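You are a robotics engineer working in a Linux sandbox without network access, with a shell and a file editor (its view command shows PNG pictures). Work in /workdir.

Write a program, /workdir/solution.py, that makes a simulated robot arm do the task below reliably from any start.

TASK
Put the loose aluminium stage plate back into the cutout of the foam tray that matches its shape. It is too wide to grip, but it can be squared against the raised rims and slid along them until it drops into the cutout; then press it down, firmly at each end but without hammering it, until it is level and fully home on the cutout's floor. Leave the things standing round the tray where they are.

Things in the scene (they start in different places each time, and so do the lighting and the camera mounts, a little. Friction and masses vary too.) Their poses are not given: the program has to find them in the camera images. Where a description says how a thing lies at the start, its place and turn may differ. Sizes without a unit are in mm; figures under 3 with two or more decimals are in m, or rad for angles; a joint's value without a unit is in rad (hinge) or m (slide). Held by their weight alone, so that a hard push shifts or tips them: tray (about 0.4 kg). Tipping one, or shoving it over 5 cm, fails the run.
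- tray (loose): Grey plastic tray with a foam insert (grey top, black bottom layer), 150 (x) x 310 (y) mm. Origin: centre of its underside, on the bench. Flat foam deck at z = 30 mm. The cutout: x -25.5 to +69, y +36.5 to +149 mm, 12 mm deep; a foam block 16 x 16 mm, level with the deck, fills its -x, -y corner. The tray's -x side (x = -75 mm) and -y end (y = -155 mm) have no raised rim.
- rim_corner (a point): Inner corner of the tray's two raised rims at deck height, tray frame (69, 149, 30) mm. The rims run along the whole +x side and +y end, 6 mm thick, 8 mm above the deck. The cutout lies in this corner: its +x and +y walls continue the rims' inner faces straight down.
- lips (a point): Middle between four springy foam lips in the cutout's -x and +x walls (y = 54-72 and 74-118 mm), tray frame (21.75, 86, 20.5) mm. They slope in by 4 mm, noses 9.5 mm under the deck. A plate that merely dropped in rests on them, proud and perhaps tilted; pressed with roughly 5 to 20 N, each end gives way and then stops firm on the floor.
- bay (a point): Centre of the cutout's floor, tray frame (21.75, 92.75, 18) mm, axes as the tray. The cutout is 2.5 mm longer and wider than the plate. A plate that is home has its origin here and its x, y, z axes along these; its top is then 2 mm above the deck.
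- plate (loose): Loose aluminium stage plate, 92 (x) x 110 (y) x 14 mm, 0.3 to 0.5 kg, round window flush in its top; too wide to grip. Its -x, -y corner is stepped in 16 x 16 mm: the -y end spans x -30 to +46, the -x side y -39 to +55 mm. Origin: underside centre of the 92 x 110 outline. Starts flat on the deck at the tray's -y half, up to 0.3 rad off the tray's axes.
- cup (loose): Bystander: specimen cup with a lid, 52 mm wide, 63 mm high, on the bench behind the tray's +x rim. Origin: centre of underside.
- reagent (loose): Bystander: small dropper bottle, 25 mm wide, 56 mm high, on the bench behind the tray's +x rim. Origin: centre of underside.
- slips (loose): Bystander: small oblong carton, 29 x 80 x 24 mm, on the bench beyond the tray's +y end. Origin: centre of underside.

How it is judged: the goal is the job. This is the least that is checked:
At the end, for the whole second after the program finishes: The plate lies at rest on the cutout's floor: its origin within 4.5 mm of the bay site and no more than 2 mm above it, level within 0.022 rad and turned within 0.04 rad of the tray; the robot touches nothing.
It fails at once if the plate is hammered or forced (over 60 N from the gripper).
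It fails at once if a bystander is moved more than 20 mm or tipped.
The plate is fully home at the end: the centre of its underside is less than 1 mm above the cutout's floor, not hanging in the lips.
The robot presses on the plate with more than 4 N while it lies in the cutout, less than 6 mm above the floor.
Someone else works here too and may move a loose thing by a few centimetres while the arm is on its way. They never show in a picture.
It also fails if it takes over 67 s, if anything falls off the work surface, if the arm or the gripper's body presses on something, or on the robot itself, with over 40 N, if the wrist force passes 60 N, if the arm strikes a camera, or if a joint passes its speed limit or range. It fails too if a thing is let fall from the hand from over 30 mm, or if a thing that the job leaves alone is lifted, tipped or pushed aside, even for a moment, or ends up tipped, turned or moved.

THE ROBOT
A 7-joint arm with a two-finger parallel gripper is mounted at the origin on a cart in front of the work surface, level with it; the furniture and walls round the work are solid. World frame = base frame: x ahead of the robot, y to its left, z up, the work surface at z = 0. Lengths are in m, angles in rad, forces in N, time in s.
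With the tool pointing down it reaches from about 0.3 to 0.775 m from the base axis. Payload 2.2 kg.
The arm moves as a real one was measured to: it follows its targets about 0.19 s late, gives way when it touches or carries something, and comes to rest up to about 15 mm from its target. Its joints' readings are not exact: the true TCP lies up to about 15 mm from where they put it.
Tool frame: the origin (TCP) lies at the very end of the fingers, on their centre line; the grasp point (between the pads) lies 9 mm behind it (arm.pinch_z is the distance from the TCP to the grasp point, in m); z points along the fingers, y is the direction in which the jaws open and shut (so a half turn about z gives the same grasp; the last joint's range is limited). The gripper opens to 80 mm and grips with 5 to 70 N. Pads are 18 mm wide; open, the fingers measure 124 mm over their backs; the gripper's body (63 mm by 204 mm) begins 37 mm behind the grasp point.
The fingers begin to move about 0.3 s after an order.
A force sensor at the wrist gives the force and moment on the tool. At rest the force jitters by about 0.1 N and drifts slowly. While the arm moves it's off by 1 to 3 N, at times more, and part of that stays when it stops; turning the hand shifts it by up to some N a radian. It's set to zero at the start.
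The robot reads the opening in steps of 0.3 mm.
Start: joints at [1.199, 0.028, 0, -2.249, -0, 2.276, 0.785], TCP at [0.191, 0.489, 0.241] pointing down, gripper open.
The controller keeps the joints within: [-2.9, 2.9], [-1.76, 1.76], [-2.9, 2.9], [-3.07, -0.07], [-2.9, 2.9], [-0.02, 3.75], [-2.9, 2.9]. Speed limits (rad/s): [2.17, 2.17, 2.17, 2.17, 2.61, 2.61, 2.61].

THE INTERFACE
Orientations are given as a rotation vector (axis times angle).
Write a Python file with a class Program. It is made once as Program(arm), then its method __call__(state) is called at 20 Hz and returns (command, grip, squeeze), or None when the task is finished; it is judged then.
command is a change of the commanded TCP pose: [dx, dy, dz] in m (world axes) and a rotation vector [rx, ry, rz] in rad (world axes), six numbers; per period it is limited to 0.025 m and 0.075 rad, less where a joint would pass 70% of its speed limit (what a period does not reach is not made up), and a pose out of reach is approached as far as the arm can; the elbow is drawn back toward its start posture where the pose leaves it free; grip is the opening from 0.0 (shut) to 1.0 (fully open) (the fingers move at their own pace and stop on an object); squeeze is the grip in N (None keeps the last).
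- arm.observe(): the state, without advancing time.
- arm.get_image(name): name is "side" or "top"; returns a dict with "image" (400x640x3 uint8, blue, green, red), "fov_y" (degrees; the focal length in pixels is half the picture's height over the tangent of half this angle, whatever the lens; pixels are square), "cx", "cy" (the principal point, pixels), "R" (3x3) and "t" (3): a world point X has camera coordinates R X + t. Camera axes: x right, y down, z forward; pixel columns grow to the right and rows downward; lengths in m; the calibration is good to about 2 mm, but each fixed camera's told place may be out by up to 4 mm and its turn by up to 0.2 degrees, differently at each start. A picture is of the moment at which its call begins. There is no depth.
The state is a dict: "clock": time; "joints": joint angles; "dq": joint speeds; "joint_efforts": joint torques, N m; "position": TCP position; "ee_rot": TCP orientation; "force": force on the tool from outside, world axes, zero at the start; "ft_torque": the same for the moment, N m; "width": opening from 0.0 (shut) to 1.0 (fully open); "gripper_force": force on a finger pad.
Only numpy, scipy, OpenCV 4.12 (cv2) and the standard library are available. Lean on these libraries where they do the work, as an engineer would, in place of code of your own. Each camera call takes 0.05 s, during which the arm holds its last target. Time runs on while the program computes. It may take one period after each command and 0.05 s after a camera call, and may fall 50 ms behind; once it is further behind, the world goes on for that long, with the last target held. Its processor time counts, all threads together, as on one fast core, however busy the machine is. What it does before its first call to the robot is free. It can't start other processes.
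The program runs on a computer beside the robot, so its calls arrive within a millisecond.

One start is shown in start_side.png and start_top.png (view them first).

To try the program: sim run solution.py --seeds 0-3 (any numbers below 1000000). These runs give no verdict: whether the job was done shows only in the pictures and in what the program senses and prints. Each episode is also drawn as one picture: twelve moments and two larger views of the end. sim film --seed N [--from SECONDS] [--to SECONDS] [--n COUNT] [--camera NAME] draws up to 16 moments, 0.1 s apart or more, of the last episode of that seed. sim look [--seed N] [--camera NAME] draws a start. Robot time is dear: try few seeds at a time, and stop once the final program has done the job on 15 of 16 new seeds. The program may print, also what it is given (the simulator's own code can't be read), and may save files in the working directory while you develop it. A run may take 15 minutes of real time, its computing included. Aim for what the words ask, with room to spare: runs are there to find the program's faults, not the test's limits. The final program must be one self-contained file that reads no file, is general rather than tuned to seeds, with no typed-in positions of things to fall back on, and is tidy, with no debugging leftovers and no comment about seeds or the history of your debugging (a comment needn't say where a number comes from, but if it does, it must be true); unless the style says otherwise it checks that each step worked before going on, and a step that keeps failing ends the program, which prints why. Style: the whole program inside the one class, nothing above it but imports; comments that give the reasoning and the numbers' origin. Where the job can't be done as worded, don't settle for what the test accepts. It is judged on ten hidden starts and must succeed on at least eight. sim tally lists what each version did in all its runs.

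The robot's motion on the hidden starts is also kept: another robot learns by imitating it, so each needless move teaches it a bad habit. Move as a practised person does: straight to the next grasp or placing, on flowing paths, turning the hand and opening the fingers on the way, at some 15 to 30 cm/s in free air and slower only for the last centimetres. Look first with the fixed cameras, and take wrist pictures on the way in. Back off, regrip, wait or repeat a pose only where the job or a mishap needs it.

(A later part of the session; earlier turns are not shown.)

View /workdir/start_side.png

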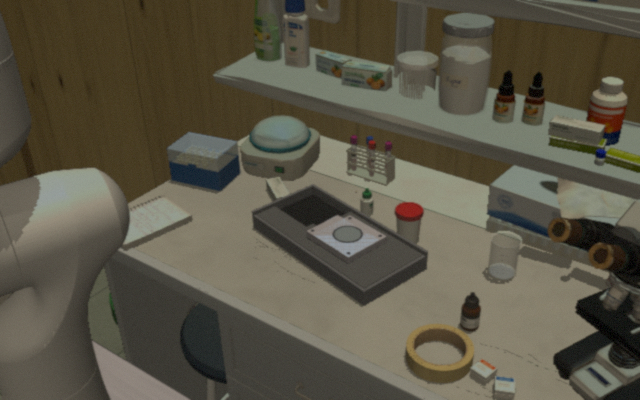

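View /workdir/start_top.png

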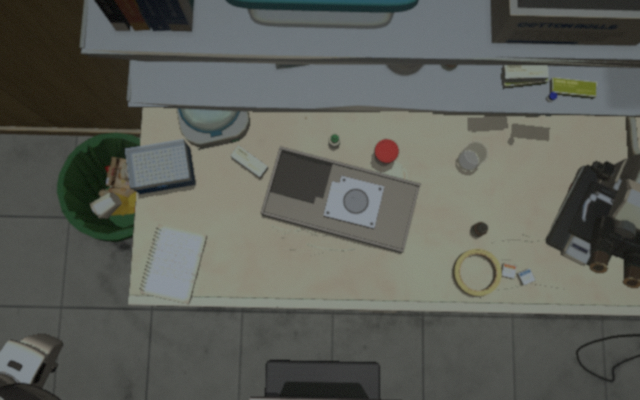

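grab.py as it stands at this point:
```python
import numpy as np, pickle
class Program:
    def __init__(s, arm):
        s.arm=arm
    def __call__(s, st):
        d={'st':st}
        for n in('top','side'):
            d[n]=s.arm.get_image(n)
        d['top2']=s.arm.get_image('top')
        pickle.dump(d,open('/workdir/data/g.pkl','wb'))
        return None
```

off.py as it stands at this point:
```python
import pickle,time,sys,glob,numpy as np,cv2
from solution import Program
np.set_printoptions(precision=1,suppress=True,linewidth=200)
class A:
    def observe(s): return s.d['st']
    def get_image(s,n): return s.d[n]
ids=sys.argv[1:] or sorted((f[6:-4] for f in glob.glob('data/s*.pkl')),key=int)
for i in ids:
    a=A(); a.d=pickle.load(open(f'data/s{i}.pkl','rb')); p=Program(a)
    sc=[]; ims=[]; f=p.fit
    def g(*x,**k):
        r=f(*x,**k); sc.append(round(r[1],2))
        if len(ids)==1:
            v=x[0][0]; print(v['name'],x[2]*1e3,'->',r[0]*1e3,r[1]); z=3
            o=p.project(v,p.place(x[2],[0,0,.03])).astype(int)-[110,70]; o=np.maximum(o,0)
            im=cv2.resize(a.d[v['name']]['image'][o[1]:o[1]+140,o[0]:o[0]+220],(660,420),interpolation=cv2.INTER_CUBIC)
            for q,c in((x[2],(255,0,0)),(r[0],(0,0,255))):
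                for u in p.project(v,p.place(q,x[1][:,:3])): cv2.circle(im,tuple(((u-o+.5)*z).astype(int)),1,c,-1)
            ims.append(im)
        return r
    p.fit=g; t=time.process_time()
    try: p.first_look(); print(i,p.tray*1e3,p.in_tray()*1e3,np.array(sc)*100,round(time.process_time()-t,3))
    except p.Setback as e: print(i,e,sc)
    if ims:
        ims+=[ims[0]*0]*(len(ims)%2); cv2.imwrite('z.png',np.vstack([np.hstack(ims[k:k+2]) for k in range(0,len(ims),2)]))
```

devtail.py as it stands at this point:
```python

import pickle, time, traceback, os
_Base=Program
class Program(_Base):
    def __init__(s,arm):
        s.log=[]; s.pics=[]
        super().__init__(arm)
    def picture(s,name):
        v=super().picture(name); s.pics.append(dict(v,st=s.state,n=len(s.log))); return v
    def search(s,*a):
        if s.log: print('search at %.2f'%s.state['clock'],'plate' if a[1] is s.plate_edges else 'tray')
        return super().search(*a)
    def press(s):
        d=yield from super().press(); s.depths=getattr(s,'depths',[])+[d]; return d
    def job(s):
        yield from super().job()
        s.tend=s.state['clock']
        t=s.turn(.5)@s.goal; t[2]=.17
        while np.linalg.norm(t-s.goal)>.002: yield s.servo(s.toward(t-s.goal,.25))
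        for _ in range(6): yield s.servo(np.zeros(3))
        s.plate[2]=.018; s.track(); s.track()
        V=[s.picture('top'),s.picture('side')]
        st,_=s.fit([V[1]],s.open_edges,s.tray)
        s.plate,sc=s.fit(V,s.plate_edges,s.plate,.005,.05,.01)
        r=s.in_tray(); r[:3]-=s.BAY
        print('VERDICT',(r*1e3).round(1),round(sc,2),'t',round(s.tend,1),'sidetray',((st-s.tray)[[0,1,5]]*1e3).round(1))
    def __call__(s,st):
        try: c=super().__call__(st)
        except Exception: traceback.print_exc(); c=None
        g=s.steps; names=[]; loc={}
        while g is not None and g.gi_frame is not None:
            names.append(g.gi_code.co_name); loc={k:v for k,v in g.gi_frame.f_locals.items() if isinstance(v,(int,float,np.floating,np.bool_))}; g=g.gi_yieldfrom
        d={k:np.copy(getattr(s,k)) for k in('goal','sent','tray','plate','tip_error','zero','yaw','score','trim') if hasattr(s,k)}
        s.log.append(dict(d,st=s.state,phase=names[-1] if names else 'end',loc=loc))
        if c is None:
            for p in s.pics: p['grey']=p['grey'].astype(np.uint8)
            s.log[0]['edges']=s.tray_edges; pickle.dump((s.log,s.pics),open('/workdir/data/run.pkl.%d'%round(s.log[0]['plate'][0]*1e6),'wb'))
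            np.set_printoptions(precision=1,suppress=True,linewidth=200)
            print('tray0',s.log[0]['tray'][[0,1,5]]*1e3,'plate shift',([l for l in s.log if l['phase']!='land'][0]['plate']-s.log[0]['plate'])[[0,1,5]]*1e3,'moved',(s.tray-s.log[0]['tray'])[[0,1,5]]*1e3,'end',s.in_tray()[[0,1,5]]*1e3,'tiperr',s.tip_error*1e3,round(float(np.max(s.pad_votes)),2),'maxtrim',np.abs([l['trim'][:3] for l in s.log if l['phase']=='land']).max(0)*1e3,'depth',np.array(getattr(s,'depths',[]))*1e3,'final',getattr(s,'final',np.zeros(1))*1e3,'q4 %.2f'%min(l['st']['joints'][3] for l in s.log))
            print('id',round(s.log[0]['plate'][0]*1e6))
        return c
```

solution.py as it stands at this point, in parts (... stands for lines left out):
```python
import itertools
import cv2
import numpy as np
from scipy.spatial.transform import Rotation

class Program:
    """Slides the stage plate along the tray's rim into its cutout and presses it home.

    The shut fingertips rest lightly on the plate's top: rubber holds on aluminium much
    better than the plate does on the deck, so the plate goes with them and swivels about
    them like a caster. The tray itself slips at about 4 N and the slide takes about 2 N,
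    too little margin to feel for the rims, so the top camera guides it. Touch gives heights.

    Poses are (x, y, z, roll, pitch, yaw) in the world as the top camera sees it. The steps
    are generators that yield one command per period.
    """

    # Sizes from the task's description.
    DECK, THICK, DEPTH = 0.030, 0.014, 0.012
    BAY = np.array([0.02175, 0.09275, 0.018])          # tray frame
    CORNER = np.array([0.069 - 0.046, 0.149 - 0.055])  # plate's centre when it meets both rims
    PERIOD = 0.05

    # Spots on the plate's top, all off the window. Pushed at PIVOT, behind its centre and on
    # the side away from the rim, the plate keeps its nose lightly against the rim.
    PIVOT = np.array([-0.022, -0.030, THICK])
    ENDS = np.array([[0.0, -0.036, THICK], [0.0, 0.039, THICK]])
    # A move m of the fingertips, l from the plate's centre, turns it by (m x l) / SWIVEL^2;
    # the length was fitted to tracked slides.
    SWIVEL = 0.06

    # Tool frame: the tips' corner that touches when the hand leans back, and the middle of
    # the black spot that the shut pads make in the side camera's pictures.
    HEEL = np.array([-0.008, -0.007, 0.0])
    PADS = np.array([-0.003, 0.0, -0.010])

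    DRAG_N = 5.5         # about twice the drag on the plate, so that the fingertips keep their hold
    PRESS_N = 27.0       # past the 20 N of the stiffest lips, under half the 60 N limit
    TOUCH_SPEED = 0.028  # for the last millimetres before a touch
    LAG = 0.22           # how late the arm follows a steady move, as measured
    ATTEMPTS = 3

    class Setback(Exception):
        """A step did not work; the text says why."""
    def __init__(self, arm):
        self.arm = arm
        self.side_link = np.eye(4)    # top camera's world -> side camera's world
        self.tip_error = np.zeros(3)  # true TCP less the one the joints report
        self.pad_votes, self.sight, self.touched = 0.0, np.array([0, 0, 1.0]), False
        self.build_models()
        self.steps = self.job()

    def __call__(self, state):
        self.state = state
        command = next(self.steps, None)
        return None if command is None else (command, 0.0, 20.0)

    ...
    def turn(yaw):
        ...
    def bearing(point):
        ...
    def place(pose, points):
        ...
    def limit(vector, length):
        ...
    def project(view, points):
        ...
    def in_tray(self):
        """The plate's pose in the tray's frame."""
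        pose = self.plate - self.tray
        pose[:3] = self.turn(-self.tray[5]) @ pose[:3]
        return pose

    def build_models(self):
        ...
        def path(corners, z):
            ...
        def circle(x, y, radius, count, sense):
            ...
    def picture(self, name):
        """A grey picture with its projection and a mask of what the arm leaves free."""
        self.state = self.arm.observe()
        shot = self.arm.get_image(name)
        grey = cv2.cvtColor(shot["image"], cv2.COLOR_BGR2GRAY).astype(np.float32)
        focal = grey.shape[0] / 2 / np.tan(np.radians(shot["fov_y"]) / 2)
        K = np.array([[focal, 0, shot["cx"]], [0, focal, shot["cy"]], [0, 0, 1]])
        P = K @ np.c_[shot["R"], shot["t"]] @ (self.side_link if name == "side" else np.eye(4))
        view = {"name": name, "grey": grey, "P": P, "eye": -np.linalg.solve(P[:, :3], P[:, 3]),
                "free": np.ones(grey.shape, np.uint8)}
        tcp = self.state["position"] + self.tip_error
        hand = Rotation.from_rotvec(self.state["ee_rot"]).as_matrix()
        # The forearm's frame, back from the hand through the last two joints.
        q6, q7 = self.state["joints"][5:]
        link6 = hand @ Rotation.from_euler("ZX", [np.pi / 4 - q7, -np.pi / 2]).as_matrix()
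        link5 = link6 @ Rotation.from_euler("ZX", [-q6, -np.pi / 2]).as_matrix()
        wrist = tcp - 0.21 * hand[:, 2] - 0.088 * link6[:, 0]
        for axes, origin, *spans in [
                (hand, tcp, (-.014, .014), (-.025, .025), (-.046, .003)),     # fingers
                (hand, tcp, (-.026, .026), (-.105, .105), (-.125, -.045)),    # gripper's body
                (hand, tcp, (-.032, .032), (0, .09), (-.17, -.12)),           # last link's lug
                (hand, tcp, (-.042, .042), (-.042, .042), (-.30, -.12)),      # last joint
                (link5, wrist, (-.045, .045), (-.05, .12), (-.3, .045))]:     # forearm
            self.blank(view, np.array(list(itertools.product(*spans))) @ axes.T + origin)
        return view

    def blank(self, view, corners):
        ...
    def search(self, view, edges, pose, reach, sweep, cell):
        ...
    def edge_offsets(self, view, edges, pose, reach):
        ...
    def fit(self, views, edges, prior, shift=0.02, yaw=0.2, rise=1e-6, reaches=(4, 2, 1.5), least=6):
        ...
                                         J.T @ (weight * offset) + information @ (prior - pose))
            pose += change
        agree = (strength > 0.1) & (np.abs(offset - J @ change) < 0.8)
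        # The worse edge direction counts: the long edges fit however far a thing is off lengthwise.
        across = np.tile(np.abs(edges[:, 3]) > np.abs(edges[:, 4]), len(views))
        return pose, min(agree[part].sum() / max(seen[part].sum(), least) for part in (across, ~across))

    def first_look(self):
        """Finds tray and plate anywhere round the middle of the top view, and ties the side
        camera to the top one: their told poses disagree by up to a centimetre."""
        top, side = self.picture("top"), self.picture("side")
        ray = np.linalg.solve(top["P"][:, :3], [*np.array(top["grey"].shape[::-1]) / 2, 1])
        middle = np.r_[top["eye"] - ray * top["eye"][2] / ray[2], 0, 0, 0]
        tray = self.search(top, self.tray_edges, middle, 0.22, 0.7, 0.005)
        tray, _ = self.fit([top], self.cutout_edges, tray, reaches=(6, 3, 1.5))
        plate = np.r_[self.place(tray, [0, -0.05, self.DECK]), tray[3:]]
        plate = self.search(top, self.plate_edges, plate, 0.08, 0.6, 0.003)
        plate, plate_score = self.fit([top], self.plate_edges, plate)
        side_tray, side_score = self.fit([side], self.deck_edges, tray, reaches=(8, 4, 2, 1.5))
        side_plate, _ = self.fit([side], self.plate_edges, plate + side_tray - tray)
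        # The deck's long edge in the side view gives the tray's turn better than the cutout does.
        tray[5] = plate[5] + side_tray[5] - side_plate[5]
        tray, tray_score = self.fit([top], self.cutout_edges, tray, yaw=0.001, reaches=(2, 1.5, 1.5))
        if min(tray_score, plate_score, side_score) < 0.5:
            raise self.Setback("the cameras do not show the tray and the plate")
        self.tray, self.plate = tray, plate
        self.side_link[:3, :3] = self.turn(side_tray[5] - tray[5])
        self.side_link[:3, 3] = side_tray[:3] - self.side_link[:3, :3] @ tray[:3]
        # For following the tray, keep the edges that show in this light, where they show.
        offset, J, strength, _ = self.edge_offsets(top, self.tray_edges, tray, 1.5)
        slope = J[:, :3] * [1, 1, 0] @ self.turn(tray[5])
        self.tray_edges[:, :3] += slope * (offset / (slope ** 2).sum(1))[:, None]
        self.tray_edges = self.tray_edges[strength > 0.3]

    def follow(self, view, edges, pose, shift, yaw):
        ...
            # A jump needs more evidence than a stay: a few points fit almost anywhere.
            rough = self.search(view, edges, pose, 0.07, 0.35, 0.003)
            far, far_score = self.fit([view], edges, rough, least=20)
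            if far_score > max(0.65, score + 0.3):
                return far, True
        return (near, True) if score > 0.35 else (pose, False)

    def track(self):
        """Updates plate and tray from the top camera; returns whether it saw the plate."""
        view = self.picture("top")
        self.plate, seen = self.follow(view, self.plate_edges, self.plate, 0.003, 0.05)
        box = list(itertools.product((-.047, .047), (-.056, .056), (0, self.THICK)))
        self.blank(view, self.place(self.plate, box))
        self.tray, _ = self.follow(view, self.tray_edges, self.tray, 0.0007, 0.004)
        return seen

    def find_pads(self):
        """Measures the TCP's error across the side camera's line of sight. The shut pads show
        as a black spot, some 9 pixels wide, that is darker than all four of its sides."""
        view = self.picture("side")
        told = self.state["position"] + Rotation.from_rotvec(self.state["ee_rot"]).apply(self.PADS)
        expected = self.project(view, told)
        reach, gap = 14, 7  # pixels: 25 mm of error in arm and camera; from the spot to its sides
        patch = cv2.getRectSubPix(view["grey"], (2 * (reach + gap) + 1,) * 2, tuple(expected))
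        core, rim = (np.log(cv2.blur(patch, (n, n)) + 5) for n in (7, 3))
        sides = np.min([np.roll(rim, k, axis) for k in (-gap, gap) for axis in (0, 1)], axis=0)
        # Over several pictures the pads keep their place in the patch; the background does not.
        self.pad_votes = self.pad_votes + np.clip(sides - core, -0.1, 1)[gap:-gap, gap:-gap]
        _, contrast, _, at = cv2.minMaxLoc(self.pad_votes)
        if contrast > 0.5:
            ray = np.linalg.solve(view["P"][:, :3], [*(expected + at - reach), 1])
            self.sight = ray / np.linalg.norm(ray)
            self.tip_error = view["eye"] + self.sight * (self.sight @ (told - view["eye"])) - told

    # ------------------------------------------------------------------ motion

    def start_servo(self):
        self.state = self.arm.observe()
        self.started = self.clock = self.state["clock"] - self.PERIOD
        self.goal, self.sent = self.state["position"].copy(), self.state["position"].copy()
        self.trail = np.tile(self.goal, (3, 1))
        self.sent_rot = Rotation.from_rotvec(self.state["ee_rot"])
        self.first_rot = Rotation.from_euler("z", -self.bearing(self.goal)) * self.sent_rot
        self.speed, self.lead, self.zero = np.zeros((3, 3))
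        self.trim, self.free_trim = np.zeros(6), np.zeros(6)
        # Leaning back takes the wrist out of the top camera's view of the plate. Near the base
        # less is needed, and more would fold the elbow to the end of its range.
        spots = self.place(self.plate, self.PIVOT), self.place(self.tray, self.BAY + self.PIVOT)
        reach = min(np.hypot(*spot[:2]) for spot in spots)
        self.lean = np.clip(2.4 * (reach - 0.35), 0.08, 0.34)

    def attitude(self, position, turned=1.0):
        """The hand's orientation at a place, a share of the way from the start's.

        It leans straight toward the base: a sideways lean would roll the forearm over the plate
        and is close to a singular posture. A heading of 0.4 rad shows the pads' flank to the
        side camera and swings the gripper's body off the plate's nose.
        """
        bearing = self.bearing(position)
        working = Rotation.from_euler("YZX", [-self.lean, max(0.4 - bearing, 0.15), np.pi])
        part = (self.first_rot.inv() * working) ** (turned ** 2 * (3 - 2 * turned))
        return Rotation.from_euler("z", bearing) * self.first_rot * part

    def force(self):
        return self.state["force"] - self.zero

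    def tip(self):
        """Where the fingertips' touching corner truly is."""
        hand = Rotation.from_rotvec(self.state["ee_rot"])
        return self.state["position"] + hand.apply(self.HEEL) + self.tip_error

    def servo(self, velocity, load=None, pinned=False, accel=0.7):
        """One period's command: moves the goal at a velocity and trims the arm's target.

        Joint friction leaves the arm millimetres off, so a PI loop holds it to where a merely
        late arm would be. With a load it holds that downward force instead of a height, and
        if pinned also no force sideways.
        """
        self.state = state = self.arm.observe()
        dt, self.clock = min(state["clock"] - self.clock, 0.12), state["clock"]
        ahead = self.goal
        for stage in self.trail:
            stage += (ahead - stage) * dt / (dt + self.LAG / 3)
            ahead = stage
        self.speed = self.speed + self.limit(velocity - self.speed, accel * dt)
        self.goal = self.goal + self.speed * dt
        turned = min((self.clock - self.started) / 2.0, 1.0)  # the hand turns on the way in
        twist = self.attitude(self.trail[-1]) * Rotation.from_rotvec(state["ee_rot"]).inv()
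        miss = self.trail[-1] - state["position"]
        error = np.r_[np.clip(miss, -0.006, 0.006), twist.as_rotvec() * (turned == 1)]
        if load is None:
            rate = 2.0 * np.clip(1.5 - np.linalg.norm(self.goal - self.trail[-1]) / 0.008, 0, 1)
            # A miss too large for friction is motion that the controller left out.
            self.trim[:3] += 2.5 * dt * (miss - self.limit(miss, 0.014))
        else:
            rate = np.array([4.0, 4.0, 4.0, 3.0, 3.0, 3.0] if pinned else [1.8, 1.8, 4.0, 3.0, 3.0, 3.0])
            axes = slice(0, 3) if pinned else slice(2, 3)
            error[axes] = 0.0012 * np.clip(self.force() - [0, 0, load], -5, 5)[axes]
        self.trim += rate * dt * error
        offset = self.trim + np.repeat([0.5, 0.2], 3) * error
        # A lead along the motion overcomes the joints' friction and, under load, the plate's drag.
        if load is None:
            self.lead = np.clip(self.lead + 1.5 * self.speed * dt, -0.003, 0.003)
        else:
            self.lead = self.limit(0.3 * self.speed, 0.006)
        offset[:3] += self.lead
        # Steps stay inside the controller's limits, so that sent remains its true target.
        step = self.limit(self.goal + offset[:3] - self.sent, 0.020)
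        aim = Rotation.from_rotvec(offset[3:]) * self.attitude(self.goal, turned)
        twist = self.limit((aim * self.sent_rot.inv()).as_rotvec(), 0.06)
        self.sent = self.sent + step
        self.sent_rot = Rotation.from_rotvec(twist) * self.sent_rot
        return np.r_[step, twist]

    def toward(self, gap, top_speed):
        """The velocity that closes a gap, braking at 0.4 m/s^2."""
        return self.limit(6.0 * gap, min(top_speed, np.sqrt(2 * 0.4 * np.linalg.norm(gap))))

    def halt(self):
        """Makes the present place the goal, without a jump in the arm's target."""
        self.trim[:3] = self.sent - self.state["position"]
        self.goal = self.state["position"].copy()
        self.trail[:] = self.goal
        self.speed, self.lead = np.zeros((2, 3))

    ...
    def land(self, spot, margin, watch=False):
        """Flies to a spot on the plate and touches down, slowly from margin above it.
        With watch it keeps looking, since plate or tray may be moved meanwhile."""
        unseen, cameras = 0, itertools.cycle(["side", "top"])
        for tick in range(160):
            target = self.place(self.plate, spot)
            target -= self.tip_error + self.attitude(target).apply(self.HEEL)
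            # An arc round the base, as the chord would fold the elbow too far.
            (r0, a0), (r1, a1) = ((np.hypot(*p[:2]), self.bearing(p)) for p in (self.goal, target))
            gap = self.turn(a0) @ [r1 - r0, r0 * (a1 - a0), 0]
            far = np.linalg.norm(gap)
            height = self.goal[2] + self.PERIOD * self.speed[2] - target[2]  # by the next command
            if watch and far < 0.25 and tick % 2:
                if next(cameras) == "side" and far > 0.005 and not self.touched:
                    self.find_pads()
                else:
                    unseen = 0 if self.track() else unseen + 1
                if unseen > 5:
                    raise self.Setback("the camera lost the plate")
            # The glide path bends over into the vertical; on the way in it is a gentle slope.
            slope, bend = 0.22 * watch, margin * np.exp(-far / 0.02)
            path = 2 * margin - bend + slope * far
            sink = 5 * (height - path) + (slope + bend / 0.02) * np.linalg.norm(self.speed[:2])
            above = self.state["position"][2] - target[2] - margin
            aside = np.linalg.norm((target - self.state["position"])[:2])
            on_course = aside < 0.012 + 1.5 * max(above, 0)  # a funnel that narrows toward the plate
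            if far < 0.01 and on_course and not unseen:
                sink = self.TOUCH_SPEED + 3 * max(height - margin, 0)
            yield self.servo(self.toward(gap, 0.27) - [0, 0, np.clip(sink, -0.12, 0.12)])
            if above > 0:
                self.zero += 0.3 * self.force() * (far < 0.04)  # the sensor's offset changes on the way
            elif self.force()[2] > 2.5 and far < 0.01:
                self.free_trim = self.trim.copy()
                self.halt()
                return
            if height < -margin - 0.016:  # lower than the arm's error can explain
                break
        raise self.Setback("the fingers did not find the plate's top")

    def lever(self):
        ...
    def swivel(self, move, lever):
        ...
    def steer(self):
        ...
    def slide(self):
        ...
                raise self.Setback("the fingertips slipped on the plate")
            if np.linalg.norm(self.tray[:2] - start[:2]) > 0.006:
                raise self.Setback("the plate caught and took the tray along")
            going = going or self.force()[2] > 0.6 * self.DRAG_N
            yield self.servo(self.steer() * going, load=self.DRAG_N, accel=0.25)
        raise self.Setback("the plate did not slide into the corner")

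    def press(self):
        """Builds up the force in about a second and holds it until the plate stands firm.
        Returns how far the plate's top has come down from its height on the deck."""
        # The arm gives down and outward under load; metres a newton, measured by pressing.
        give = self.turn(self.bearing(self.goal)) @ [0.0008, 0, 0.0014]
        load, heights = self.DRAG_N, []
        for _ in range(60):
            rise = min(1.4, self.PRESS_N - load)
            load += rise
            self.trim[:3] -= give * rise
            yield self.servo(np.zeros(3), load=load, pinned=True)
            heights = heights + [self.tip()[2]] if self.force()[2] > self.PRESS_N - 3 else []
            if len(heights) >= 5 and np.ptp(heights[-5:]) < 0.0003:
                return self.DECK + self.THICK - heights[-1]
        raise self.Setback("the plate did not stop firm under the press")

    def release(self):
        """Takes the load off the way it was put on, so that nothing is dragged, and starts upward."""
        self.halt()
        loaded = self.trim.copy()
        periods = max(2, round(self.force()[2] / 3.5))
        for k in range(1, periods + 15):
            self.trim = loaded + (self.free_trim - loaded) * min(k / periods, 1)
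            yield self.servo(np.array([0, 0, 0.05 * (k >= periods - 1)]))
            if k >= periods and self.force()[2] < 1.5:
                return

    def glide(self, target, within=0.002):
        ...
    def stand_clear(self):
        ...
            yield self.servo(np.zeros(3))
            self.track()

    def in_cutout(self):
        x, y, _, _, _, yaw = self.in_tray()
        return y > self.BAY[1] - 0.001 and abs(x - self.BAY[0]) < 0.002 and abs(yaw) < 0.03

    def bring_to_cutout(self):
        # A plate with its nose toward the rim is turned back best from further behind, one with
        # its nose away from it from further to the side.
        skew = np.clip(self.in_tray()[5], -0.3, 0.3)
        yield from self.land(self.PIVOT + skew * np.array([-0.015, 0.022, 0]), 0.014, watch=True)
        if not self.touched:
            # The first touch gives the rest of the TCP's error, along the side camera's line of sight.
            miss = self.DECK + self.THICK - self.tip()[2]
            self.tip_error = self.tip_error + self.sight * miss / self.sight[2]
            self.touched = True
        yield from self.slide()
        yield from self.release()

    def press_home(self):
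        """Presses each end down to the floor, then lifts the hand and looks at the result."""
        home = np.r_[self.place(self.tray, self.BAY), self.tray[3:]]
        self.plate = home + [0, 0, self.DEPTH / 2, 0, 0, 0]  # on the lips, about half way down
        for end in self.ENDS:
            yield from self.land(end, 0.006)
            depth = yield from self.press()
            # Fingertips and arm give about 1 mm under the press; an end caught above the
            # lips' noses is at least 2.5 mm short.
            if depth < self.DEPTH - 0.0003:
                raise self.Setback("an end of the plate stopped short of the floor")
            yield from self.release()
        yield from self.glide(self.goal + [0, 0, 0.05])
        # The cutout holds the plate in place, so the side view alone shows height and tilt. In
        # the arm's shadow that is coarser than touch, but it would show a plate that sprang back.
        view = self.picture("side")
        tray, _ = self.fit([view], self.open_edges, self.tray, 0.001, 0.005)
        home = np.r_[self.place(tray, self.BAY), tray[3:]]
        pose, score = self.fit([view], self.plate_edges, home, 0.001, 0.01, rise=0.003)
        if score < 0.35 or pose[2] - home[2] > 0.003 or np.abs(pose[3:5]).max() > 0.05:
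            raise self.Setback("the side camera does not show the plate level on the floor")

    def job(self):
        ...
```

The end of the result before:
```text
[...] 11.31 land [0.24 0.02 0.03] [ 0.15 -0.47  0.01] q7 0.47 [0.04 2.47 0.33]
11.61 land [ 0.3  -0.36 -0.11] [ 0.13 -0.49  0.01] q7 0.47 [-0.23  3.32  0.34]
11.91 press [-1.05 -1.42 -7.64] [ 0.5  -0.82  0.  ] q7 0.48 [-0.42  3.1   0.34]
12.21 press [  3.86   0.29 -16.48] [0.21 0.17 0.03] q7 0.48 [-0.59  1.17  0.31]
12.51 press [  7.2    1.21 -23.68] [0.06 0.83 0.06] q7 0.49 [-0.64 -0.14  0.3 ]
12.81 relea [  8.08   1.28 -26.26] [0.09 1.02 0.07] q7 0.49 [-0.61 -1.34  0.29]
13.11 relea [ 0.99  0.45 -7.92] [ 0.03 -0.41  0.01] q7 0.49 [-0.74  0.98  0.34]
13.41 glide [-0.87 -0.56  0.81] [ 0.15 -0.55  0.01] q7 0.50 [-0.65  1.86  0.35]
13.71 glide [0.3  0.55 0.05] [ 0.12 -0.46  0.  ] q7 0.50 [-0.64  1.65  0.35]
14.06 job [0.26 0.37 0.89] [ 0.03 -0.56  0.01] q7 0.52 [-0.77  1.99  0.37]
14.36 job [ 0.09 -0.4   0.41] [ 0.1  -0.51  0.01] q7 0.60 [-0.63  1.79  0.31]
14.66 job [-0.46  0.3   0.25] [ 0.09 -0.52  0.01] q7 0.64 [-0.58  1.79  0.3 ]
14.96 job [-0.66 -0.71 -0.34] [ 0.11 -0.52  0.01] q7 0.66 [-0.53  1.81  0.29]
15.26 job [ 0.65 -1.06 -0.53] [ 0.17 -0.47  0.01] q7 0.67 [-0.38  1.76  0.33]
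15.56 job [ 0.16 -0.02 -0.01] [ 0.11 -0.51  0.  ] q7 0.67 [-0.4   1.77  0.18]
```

```bash
cd /workdir && python3 - <<'E'
import pickle,numpy as np
from scipy.spatial.transform import Rotation as Ro
for sd in (9,14,2,10):
    log,_=pickle.load(open(f'data/r{sd}.pkl','rb')); L=[l['st'] for l in log if l['st']['clock']>3.7 and l['phase'] in('land','slide','press','release')]
    F=np.array([Ro.from_rotvec(s['ee_rot']).inv().apply(s['force']) for s in L]); T=np.array([Ro.from_rotvec(s['ee_rot']).inv().apply(s['ft_torque']) for s in L])
    for k,j in((0,1),(1,0)):
        A=np.c_[F[:,j],F[:,2],np.ones(len(F))]; c=np.linalg.lstsq(A,T[:,k],rcond=None)[0]; print(sd,k,c.round(3),(A@c-T[:,k]).std().round(3))
E
for s in 229 223 205 211 203 234; do sim run grab.py --seeds $s >/dev/null; cp data/g.pkl data/s$s.pkl; done; python3 off.py 229 223 205 211 203 234
```

```text
9 0 [-0.189 -0.009  0.195] 0.064
9 1 [ 0.198  0.006 -0.209] 0.05
14 0 [-0.183 -0.007  0.155] 0.075
14 1 [ 0.195  0.002 -0.504] 0.059
2 0 [-0.191 -0.01   0.302] 0.068
2 1 [ 0.188 -0.    -0.414] 0.057
10 0 [-0.177 -0.006  0.239] 0.077
10 1 [ 0.192  0.002 -0.496] 0.066
229 [ 457.3  -17.    -0.    -0.     0.  -100.4] [ -7.6 -67.2  30.    0.   -0.  -88.2] [ 77. 100. 100.  98.  85.] 0.185
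223 [549.4 -79.3  -0.   -0.    0.  -95.8] [-15.6 -78.2  30.    0.   -0.    1.3] [ 77. 100.  96.  98.  81.] 0.176
205 the cameras do not show the tray and the plate [np.float64(0.57), np.float64(1.0), np.float64(0.26), np.float64(0.78), np.float64(0.66)]
211 the cameras do not show the tray and the plate [np.float64(0.91), np.float64(0.99), np.float64(0.29), np.float64(0.2), np.float64(0.91)]
203 [503.8 -73.7  -0.   -0.    0.  -51. ] [-14.4 -41.2  30.    0.   -0.    2.6] [ 98. 100.  77.  99.  94.] 0.184
234 [ 515.7  -82.4   -0.    -0.     0.  -104.5] [  -9.9  -50.6   30.     0.    -0.  -193.5] [ 77. 100.  95.  92.  74.] 0.189
```

```bash
cd /workdir && python3 off.py 205; cp z.png z1.png; python3 off.py 211
```

View /workdir/z1.png

View /workdir/z.png

```text
top [ 558.8  -74.6    0.     0.     0.  -158.1] -> [ 560.5  -75.    -0.    -0.     0.  -154.2] 0.5660377358490566
top [ 536.6 -150.4   30.    -0.     0.  -361.5] -> [ 535.9 -151.1   30.    -0.    -0.  -399.1] 1.0
side [ 560.5  -75.    -0.    -0.     0.  -154.2] -> [ 560.3  -72.7    0.     0.    -0.  -146.1] 0.25742574257425743
side [ 535.6 -148.8   30.     0.    -0.  -391. ] -> [ 535.  -148.4   30.     0.    -0.  -400.4] 0.7816091954022989
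top [ 560.5  -75.    -0.    -0.     0.  -144.7] -> [ 561.3  -75.3   -0.     0.     0.  -144.8] 0.660377358490566
205 the cameras do not show the tray and the plate [np.float64(0.57), np.float64(1.0), np.float64(0.26), np.float64(0.78), np.float64(0.66)]
top [542.5 -67.1   0.    0.    0.   74.2] -> [543.3 -69.6  -0.   -0.    0.   73.8] 0.9056603773584906
top [ 533.6 -109.1   30.    -0.     0.   128.4] -> [ 532.2 -110.2   30.    -0.     0.   109.5] 0.9885057471264368
side [543.3 -69.6  -0.   -0.    0.   73.8] -> [543.  -79.3  -0.   -0.   -0.   68.7] 0.2857142857142857
side [ 531.9 -120.    30.     0.    -0.   104.4] -> [ 532.2 -116.4   30.    -0.     0.   105.8] 0.1978021978021978
top [543.3 -69.6  -0.   -0.    0.   72.4] -> [543.2 -69.6  -0.   -0.    0.   72.4] 0.9056603773584906
211 the cameras do not show the tray and the plate [np.float64(0.91), np.float64(0.99), np.float64(0.29), np.float64(0.2), np.float64(0.91)]
```

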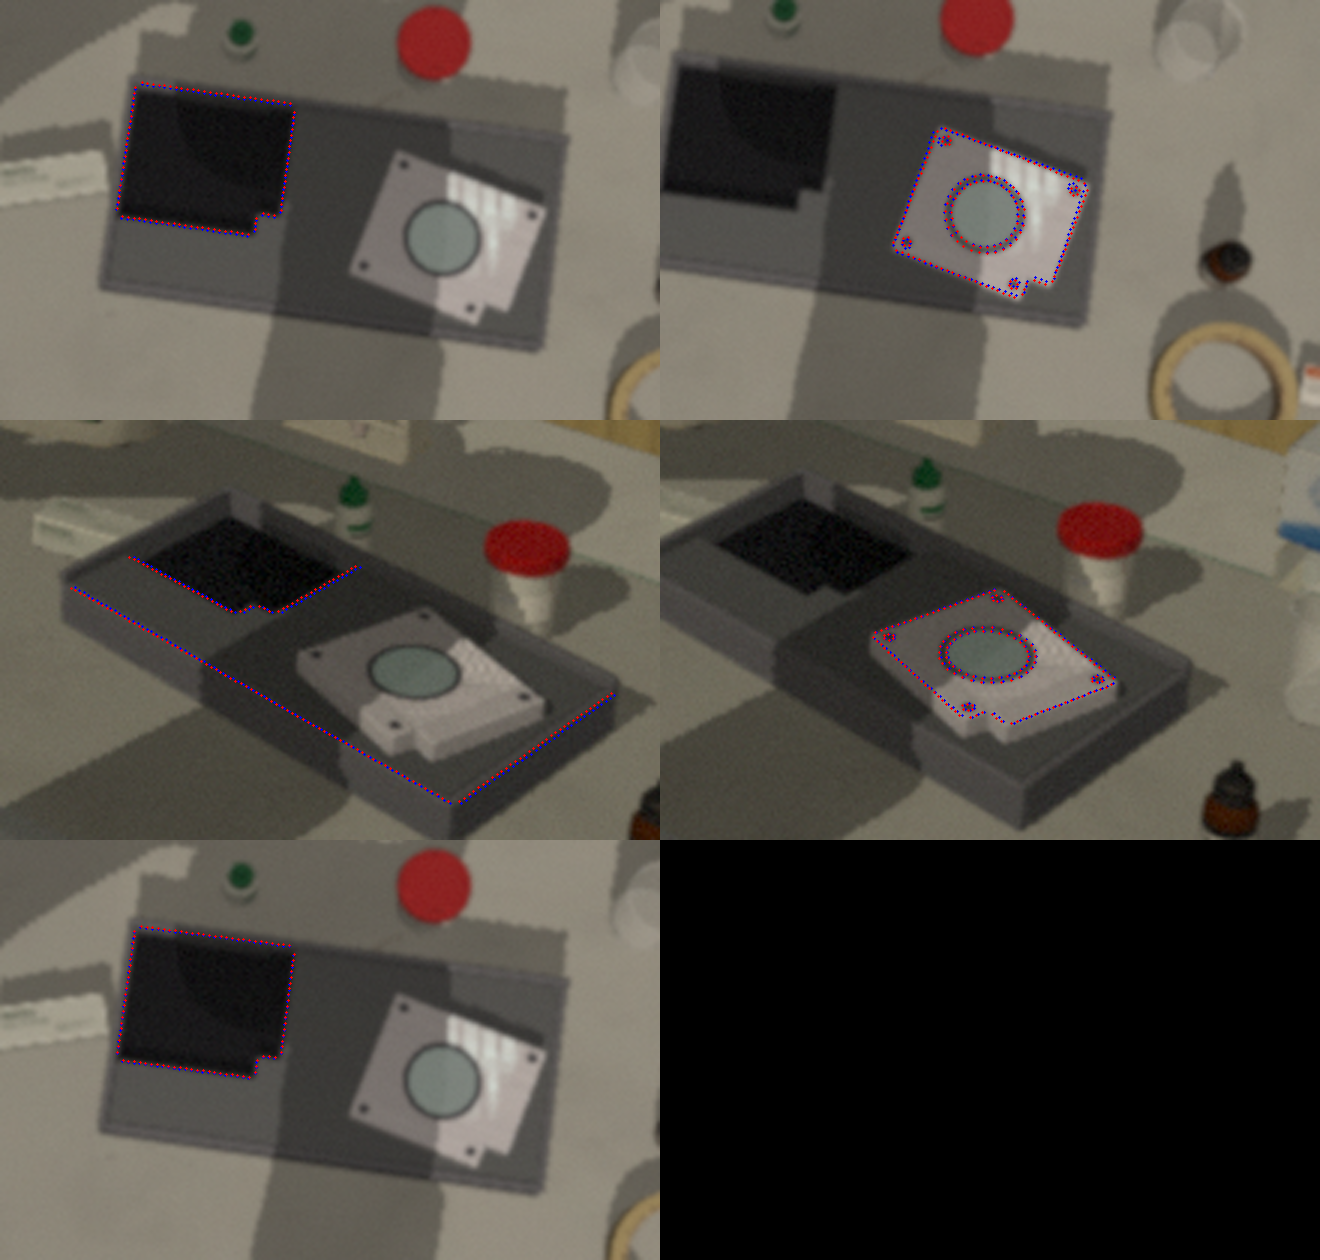

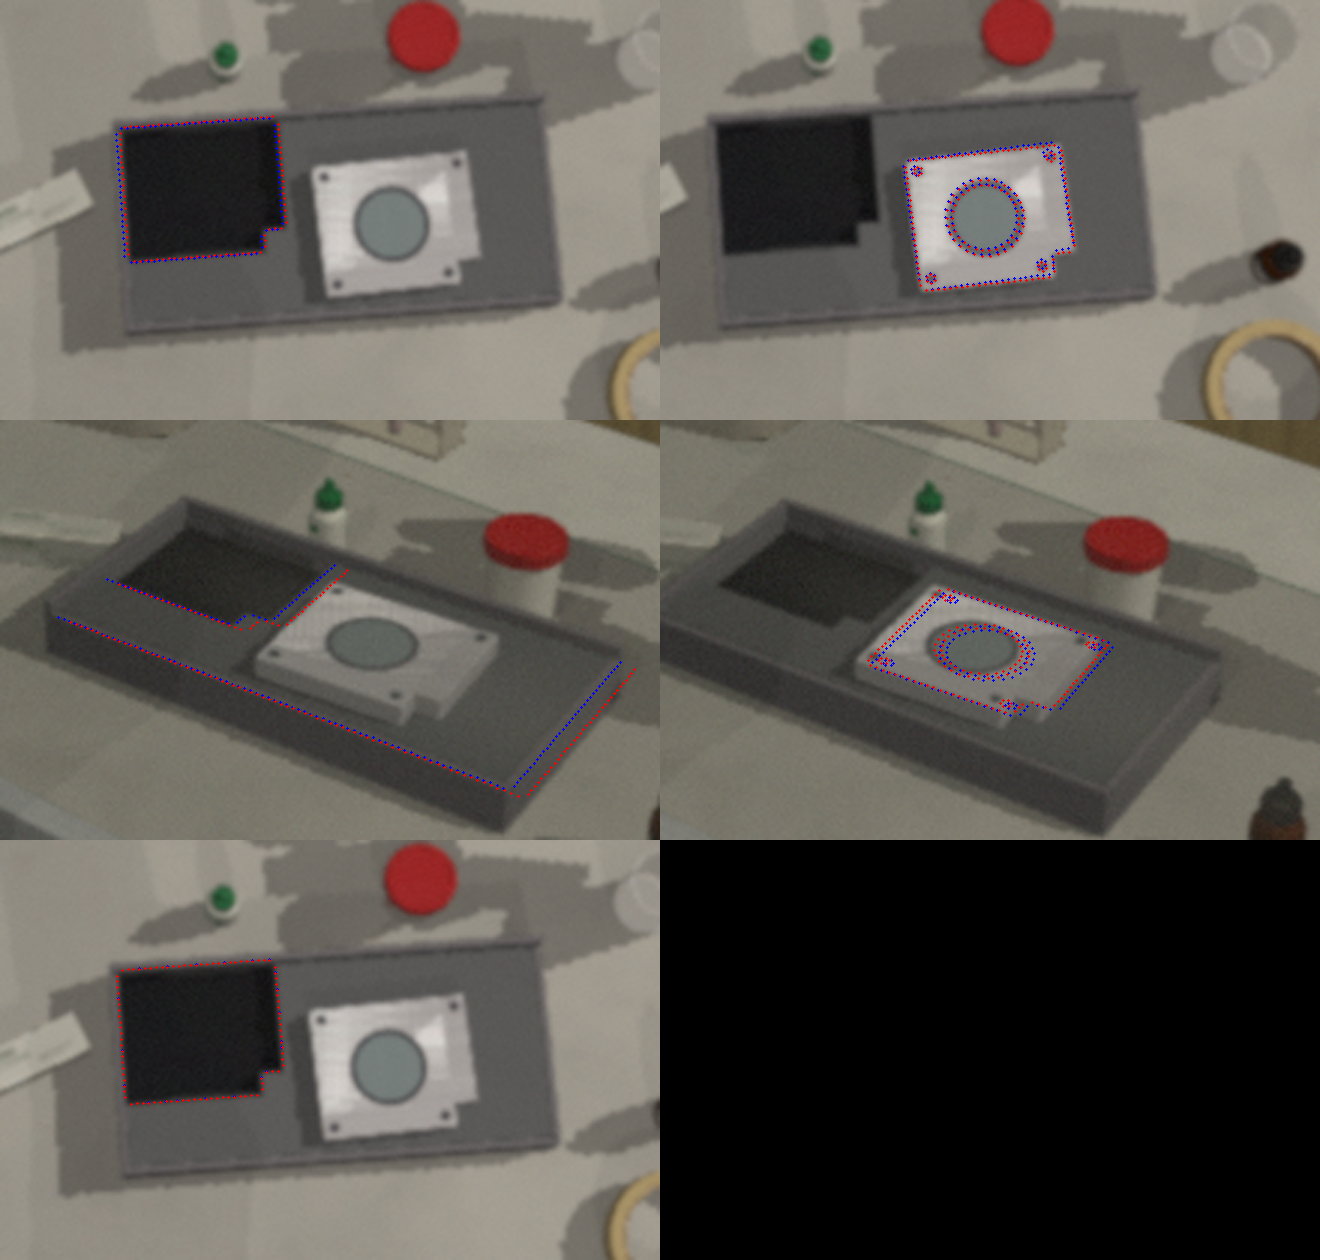

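```bash
cd /workdir && python3 - <<'E'
s=open('solution.py').read()
def rep(a,b):
    global s
    assert s.count(a)==1,a
    s=s.replace(a,b)
def between(a,b,new):
    global s
    i=s.index(a); j=s.index(b,i); s=s[:i]+new+s[j:]

rep("""Touch gives heights.

""","""Touch gives heights.
    A plate that lies the wrong way round is first twisted round under the spread fingertips.

""")
rep("""    PRESS_N = 27.0 ""","""    TWIST_N = 16.0       # the fingertips have a shorter lever than the deck, so they need more
    PRESS_N = 27.0 """)
rep("""        self.pad_votes, self.sight, self.touched = 0.0, np.array([0, 0, 1.0]), False
""","""        self.pad_votes, self.sight = 0.0, np.array([0, 0, 1.0])
        self.twisted = self.touched = False
        self.grip = 0.0
""")
rep("(command, 0.0, 20.0)","(command, self.grip, 20.0)")
rep("""        pose[:3] = self.turn(-self.tray[5]) @ pose[:3]
""","""        pose[:3] = self.turn(-self.tray[5]) @ pose[:3]
        pose[5] = (pose[5] + 1.6) % (2 * np.pi) - 1.6  # so that a half turn always counts as +pi
""")
rep("""        for axes, origin, *spans in [
                (hand, tcp, (-.014, .014), (-.025, .025), (-.046, .003)),     # fingers
""","""        jaw = 0.04 * self.state["width"] * hand[:, 1]
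        for axes, origin, *spans in [
                (hand, tcp - jaw, (-.014, .014), (-.025, .004), (-.046, .003)),  # fingers
                (hand, tcp + jaw, (-.014, .014), (-.004, .025), (-.046, .003)),
""")
rep("""(-.125, -.045)),    # grip""","""(-.125, -.045)),       # grip""")
rep("""(-.17, -.12)),           # last""","""(-.17, -.12)),              # last""")
rep("""(-.30, -.12)),      # last""","""(-.30, -.12)),         # last""")
rep("""(-.3, .045))]:     # fore""","""(-.3, .045))]:        # fore""")
between("    def first_look","        # For following the tray",'''    def find_plate(self, view, near, reach=0.08, sweep=np.pi):
        """The plate's pose round a place, by default whichever way it is turned."""
        rough = self.search(view, self.plate_edges, near, reach, sweep, 0.003)
        pose, score = self.fit([view], self.plate_edges, rough)
        if score < 0.55:
            raise self.Setback(f"the {view['name']} camera does not show the plate")
        return pose

    def first_look(self):
        """Finds tray and plate anywhere round the middle of the top view, and ties the side
        camera to the top one by the plate: their told poses disagree by up to a centimetre."""
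        top, side = self.picture("top"), self.picture("side")
        ray = np.linalg.solve(top["P"][:, :3], [*np.array(top["grey"].shape[::-1]) / 2, 1])
        middle = np.r_[top["eye"] - ray * top["eye"][2] / ray[2], 0, 0, 0]
        tray = self.search(top, self.tray_edges, middle, 0.22, 0.7, 0.005)
        tray, _ = self.fit([top], self.cutout_edges, tray, reaches=(6, 3, 1.5))
        self.plate = self.find_plate(top, np.r_[self.place(tray, [0, -0.05, self.DECK]), tray[3:]])
        side_plate = self.find_plate(side, self.plate, 0.025, 0.0)
        self.side_link[:3, :3] = self.turn(side_plate[5] - self.plate[5])
        self.side_link[:3, 3] = side_plate[:3] - self.side_link[:3, :3] @ self.plate[:3]
        side["P"] = side["P"] @ self.side_link
        # The deck's long edge in the side view gives the tray's turn better than the cutout does.
        tray[5] = self.fit([side], self.deck_edges, tray, 0.002, 0.01, reaches=(3, 2, 1.5))[0][5]
        tray, score = self.fit([top], self.cutout_edges, tray, yaw=0.001, reaches=(2, 1.5, 1.5))
        if score < 0.4:
            raise self.Setback("the top camera does not show the tray")
        self.tray = tray
''')
between("    def track(self)","    def find_pads",'''    def track(self, camera="top"):
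        """Updates the plate, and from the top camera the tray; returns whether it saw the plate."""
        view = self.picture(camera)
        self.plate, seen = self.follow(view, self.plate_edges, self.plate, 0.003, 0.05)
        if camera == "top":
            box = list(itertools.product((-.047, .047), (-.056, .056), (0, self.THICK)))
            self.blank(view, self.place(self.plate, box))
            self.tray, _ = self.follow(view, self.tray_edges, self.tray, 0.0007, 0.004)
        return seen

''')
between("    def start_servo","    def force(self)",'''    def start_servo(self):
        self.state = self.arm.observe()
        self.clock = self.state["clock"] - self.PERIOD
        self.goal, self.sent = self.state["position"].copy(), self.state["position"].copy()
        self.trail = np.tile(self.goal, (3, 1))
        self.sent_rot = Rotation.from_rotvec(self.state["ee_rot"])
        self.speed, self.lead, self.zero = np.zeros((3, 3))
        self.trim, self.free_trim, self.moment_zero = np.zeros(6), np.zeros(6), 0.0
        # The hand starts upright.
        across = self.sent_rot.apply([1, 0, 0])
        self.heading, self.turned = self.bearing(across) - self.bearing(self.goal), 1.0
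        self.swung_from, self.swing_time = self.posture(self.goal), 1.0
        # Leaning back takes the wrist out of the top camera's view of the plate. Near the base
        # less is needed, and more would fold the elbow to the end of its range.
        spots = self.place(self.tray, self.in_tray()[:3] + self.PIVOT), self.place(self.tray, self.BAY + self.PIVOT)
        reach = min(np.hypot(*spot[:2]) for spot in spots)
        self.lean = np.clip(2.4 * (reach - 0.35), 0.08, 0.34)

    def posture(self, position):
        """The hand's lean and its heading from the arm's plane: upright if a heading is set.

        Otherwise it leans straight toward the base: a sideways lean would roll the forearm over
        the plate and is close to a singular posture. Pointing 0.4 rad off the x axis shows the
        pads' flank to the side camera and swings the gripper's body off the plate's nose.
        """
        if self.heading is not None:
            return np.array([0.0, self.heading])
        return np.array([self.lean, max(0.4 - self.bearing(position), 0.15)])

    def swing(self, heading, seconds):
        """Starts a smooth change of posture, slowed if need be to 0.072 rad a command."""
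        self.swung_from = self.posture_so_far(self.goal)
        self.heading, self.turned = heading, 0.0
        angle = np.linalg.norm(self.posture(self.goal) - self.swung_from)
        self.swing_time, self.swing_step = seconds, 0.072 / max(1.5 * angle, 0.072)

    def posture_so_far(self, position):
        share = self.turned ** 2 * (3 - 2 * self.turned)
        return self.swung_from + share * (self.posture(position) - self.swung_from)

    def attitude(self, position, posture):
        lean, heading = posture
        in_plane = Rotation.from_euler("YZX", [-lean, heading, np.pi])
        return Rotation.from_euler("z", self.bearing(position)) * in_plane

    def moment(self):
        """The moment at the TCP that tells one fingertip bears more than the other. The sensor
        is 0.19 m up the hand, as fitted to its readings in contact."""
        to_hand = Rotation.from_rotvec(self.state["ee_rot"]).inv()
        force, torque = to_hand.apply([self.state["force"], self.state["ft_torque"]])
        return torque[0] + 0.19 * force[1] - self.moment_zero

''')
rep("self.swung_from, self.swing_time = self.posture(self.goal), 1.0","self.swung_from = self.posture(self.goal)")
between("        turned = min((self.clock","        if load is None:\n            rate",'''        self.turned = min(self.turned + min(dt / self.swing_time, self.swing_step), 1.0)
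        hand = Rotation.from_rotvec(state["ee_rot"])
        wanted = self.attitude(self.trail[-1], self.posture(self.trail[-1]))
        askew = (wanted * hand.inv()).as_rotvec() * (self.turned == 1)
        if self.heading is not None:
            # Upright, but yielding about the line between the fingers so that both bear.
            x, _, z = hand.as_matrix().T
            askew = np.cross(z, [0, 0, -1]) + (0.04 * self.moment() * x if load else 0)
        miss = self.trail[-1] - state["position"]
        error = np.r_[np.clip(miss, -0.006, 0.006), np.clip(askew, -0.05, 0.05)]
''')
rep("""self.attitude(self.goal, turned)
        twist = self.limit((aim * self.sent_rot.inv()).as_rotvec(), 0.06)""","""self.attitude(self.goal, self.posture_so_far(self.goal))
        twist = self.limit((aim * self.sent_rot.inv()).as_rotvec(), 0.074)""")
rep("""            target -= self.tip_error + self.attitude(target).apply(self.HEEL)
""","""            target -= self.tip_error
            if self.heading is None:
                target -= self.attitude(target, self.posture(target)).apply(self.HEEL)
""")
between("                if next(cameras) ==","                if unseen > 5",'''                camera = next(cameras)
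                if self.heading is not None or self.turned < 0.7:  # an upright hand hides the plate from above
                    unseen = 0 if self.track(camera) else unseen + (camera == "side")
                elif camera == "side" and far > 0.005 and not (self.touched or self.twisted):
                    self.find_pads()
                else:
                    unseen = 0 if self.track() else unseen + 1
''')
rep("""            if far < 0.01 and on_course and not unseen:""","""            shaped = self.turned > 0.7 and abs(self.state["width"] - self.grip) < 0.3
            if far < 0.01 and on_course and shaped and not unseen:""")
rep("""                self.zero += 0.3 * self.force() * (far < 0.04)  # the sensor's offset changes on the way
""","""                if far < 0.04:  # the sensor's offset changes on the way
                    self.zero += 0.3 * self.force()
                    self.moment_zero += 0.3 * self.moment()
""")
between("    def press(self)","    def release",'''    def press(self, newtons):
        """Builds up a force, in about a second, and holds it until the plate stands firm.
        Returns how far the plate's top has come down from its height on the deck."""
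        load, heights = self.DRAG_N, []
        for _ in range(60):
            load = self.bear_down(load, newtons)
            yield self.servo(np.zeros(3), load=load, pinned=True)
            heights = heights + [self.tip()[2]] if self.force()[2] > newtons - 3 else []
            if len(heights) >= 5 and np.ptp(heights[-5:]) < 0.0003:
                return self.DECK + self.THICK - heights[-1]
        raise self.Setback("the plate did not stop firm under the press")

''')
rep("""    def halt(self):""",'''    def bear_down(self, load, newtons):
        """One period's rise of a load. The arm gives down and outward under it, so its target
        moves to match; metres a newton, measured by pressing."""
        rise = min(1.4, newtons - load)
        self.trim[:3] -= rise * self.turn(self.bearing(self.goal)) @ [0.0008, 0, 0.0014]
        return load + rise

    def halt(self):''')
rep("self.press()","self.press(self.PRESS_N)")
rep("""    def bring_to_cutout(self):
""",'''    def twist_round(self):
        """Lays the spread fingertips on the plate, either side of the window, and turns it to
        the tray's axes, drawing it away from the rim so that its corners pass."""
        # Wound up on the way in: the fingers along the plate, as far as the last joint goes.
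        self.grip = 0.85
        self.swing(min(self.plate_heading(), 3.45), 2.0)
        yield from self.land([0, 0, self.THICK], 0.014, watch=True)
        self.track("side")
        before, start = self.plate.copy(), self.state["position"].copy()
        _, y, _, _, _, skew = self.in_tray()
        # The corners sweep a circle of 72 mm; the rest of the 88 mm to the rim is for the TCP's error.
        end = start + self.place(self.tray, [-0.019, min(y, -0.05), self.DECK]) - before[:3]
        load, settled = self.DRAG_N, 0
        while load < self.TWIST_N:
            load = self.bear_down(load, self.TWIST_N)
            yield self.servo(np.zeros(3), load=load)
        self.swing(self.heading - skew + self.bearing(start) - self.bearing(end), 1.0)
        while settled < self.LAG:
            settled += self.PERIOD * (self.turned > 0.95)
            yield self.servo(self.toward((end - self.goal) * [1, 1, 0], 0.04), load=load)
        self.plate = self.find_plate(self.picture("side"), before + np.r_[end - start, 0, 0, 0], 0.04)
        if abs(self.in_tray()[5]) > self.MAX_SKEW:
            raise self.Setback("the plate did not turn with the fingertips")
        if not self.touched:
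            # The plate has turned about the true TCP, which shows where that is.
            spin, stop = self.turn(self.plate[5] - before[5]), self.state["position"]
            shift = self.plate[:3] - stop - spin @ (before[:3] - start)
            self.tip_error = np.r_[np.linalg.solve((np.eye(3) - spin)[:2, :2], shift[:2]),
                                   self.DECK + self.THICK - start[2]]
            self.twisted = True
        yield from self.release()

    def plate_heading(self):
        return self.tray[5] + self.in_tray()[5] - self.bearing(self.plate)

    def bring_to_cutout(self):
        if abs(self.in_tray()[5]) > self.MAX_SKEW:
            yield from self.twist_round()
        self.grip = 0.0
        self.swing(None, 2.0 if self.goal[2] > 0.1 else 1.2)
''')
rep("""    SWIVEL = 0.06
""","""    SWIVEL = 0.06
    MAX_SKEW = 0.4  # about the most that the slide can swivel away
""")
open('solution.py','w').write(s)
d=open('devtail.py').read()
d=d.replace("def press(s):\n        d=yield from super().press()","def press(s,*a):\n        d=yield from super().press(*a)").replace("'score','trim')","'score','trim','moment_zero','turned')")
open('devtail.py','w').write(d)
E
sed -i 's/f=p.fit$/f=p.fit/' off.py; python3 off.py
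```

```text
0 [ 561.1  -68.4   -0.    -0.     0.  -242.7] [ -4.2 -44.1  30.    0.   -0.  136.6] [100. 100.  98.  93. 100.] 0.346
1 [498.5 -25.4  -0.   -0.    0.  232.3] [-17.2 -63.   30.    0.   -0.  -47.2] [100. 100. 100.  98. 100.] 0.434
2 [ 542.2  -86.9   -0.    -0.     0.  -207.4] [ -14.3  -65.4   30.     0.    -0.  -140.6] [100. 100. 100.  98. 100.] 0.346
3 [476.2 -74.1  -0.   -0.    0.   42.3] [ -18.1  -65.8   30.     0.     0.  -203.9] [100. 100.  98. 100. 100.] 0.33
4 [ 560.8    2.    -0.    -0.     0.  -215.3] [  -7.5  -67.8   30.     0.     0.  -194.4] [100. 100.  99. 100. 100.] 0.334
5 [ 488.   -11.1   -0.    -0.     0.  -110.2] [ -18.8  -67.4   30.     0.     0.  -271.9] [100. 100.  99.  82. 100.] 0.352
6 [472.9 -17.4  -0.   -0.    0.  -62.3] [  -0.2  -57.1   30.     0.     0.  -100. ] [100. 100. 100. 100. 100.] 0.347
7 [ 556.6   32.5   -0.    -0.     0.  -137. ] [-14.  -46.   30.    0.    0.  195.6] [100. 100.  98.  91. 100.] 0.332
8 [ 507.8  -21.7   -0.    -0.     0.  -159.6] [-12.1 -67.4  30.    0.    0.  -29.7] [100. 100.  99. 100. 100.] 0.324
9 [452.1 -49.1  -0.   -0.    0.  134.6] [ -5.3 -44.   30.    0.    0.  253.5] [100. 100. 100. 100. 100.] 0.355
10 [ 525.4  -79.8   -0.    -0.     0.  -177.2] [ -9.7 -78.5  30.    0.   -0.  205.4] [100. 100.  98. 100. 100.] 0.33
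11 [ 534.3   -4.8   -0.    -0.     0.  -237.1] [ -17.6  -43.4   30.     0.    -0.  -221.3] [ 79. 100. 100.  93.  85.] 0.39
100 [ 534.8  -38.5   -0.    -0.    -0.  -229.4] [   3.6  -74.4   30.    -0.    -0.  3108.4] [100. 100.  99. 100. 100.] 0.375
203 [504.  -73.7  -0.   -0.    0.  -49.8] [-14.6 -41.1  30.    0.   -0.    1.4] [ 98. 100.  99.  76.  96.] 0.403
205 [ 560.6  -75.1   -0.    -0.     0.  -152.4] [ -12.9  -78.9   30.    -0.    -0.  -246.9] [ 57. 100.  78.  26.  66.] 0.396
211 [543.2 -69.6  -0.   -0.    0.   72.3] [-13.9 -39.7  30.    0.   -0.   37.2] [91. 99. 94. 80. 94.] 0.387
223 [549.4 -79.3  -0.   -0.    0.  -95.7] [-15.6 -78.2  30.    0.   -0.    1.5] [ 77. 100.  98.  96.  79.] 0.293
229 [457.4 -17.   -0.   -0.    0.  -99.8] [ -7.7 -67.2  30.    0.   -0.  -88.8] [ 77. 100.  98. 100.  87.] 0.318
234 [ 515.7  -82.4   -0.    -0.     0.  -104.5] [  -9.9  -50.6   30.     0.    -0.  -193.4] [ 77. 100.  92.  95.  74.] 0.336
```

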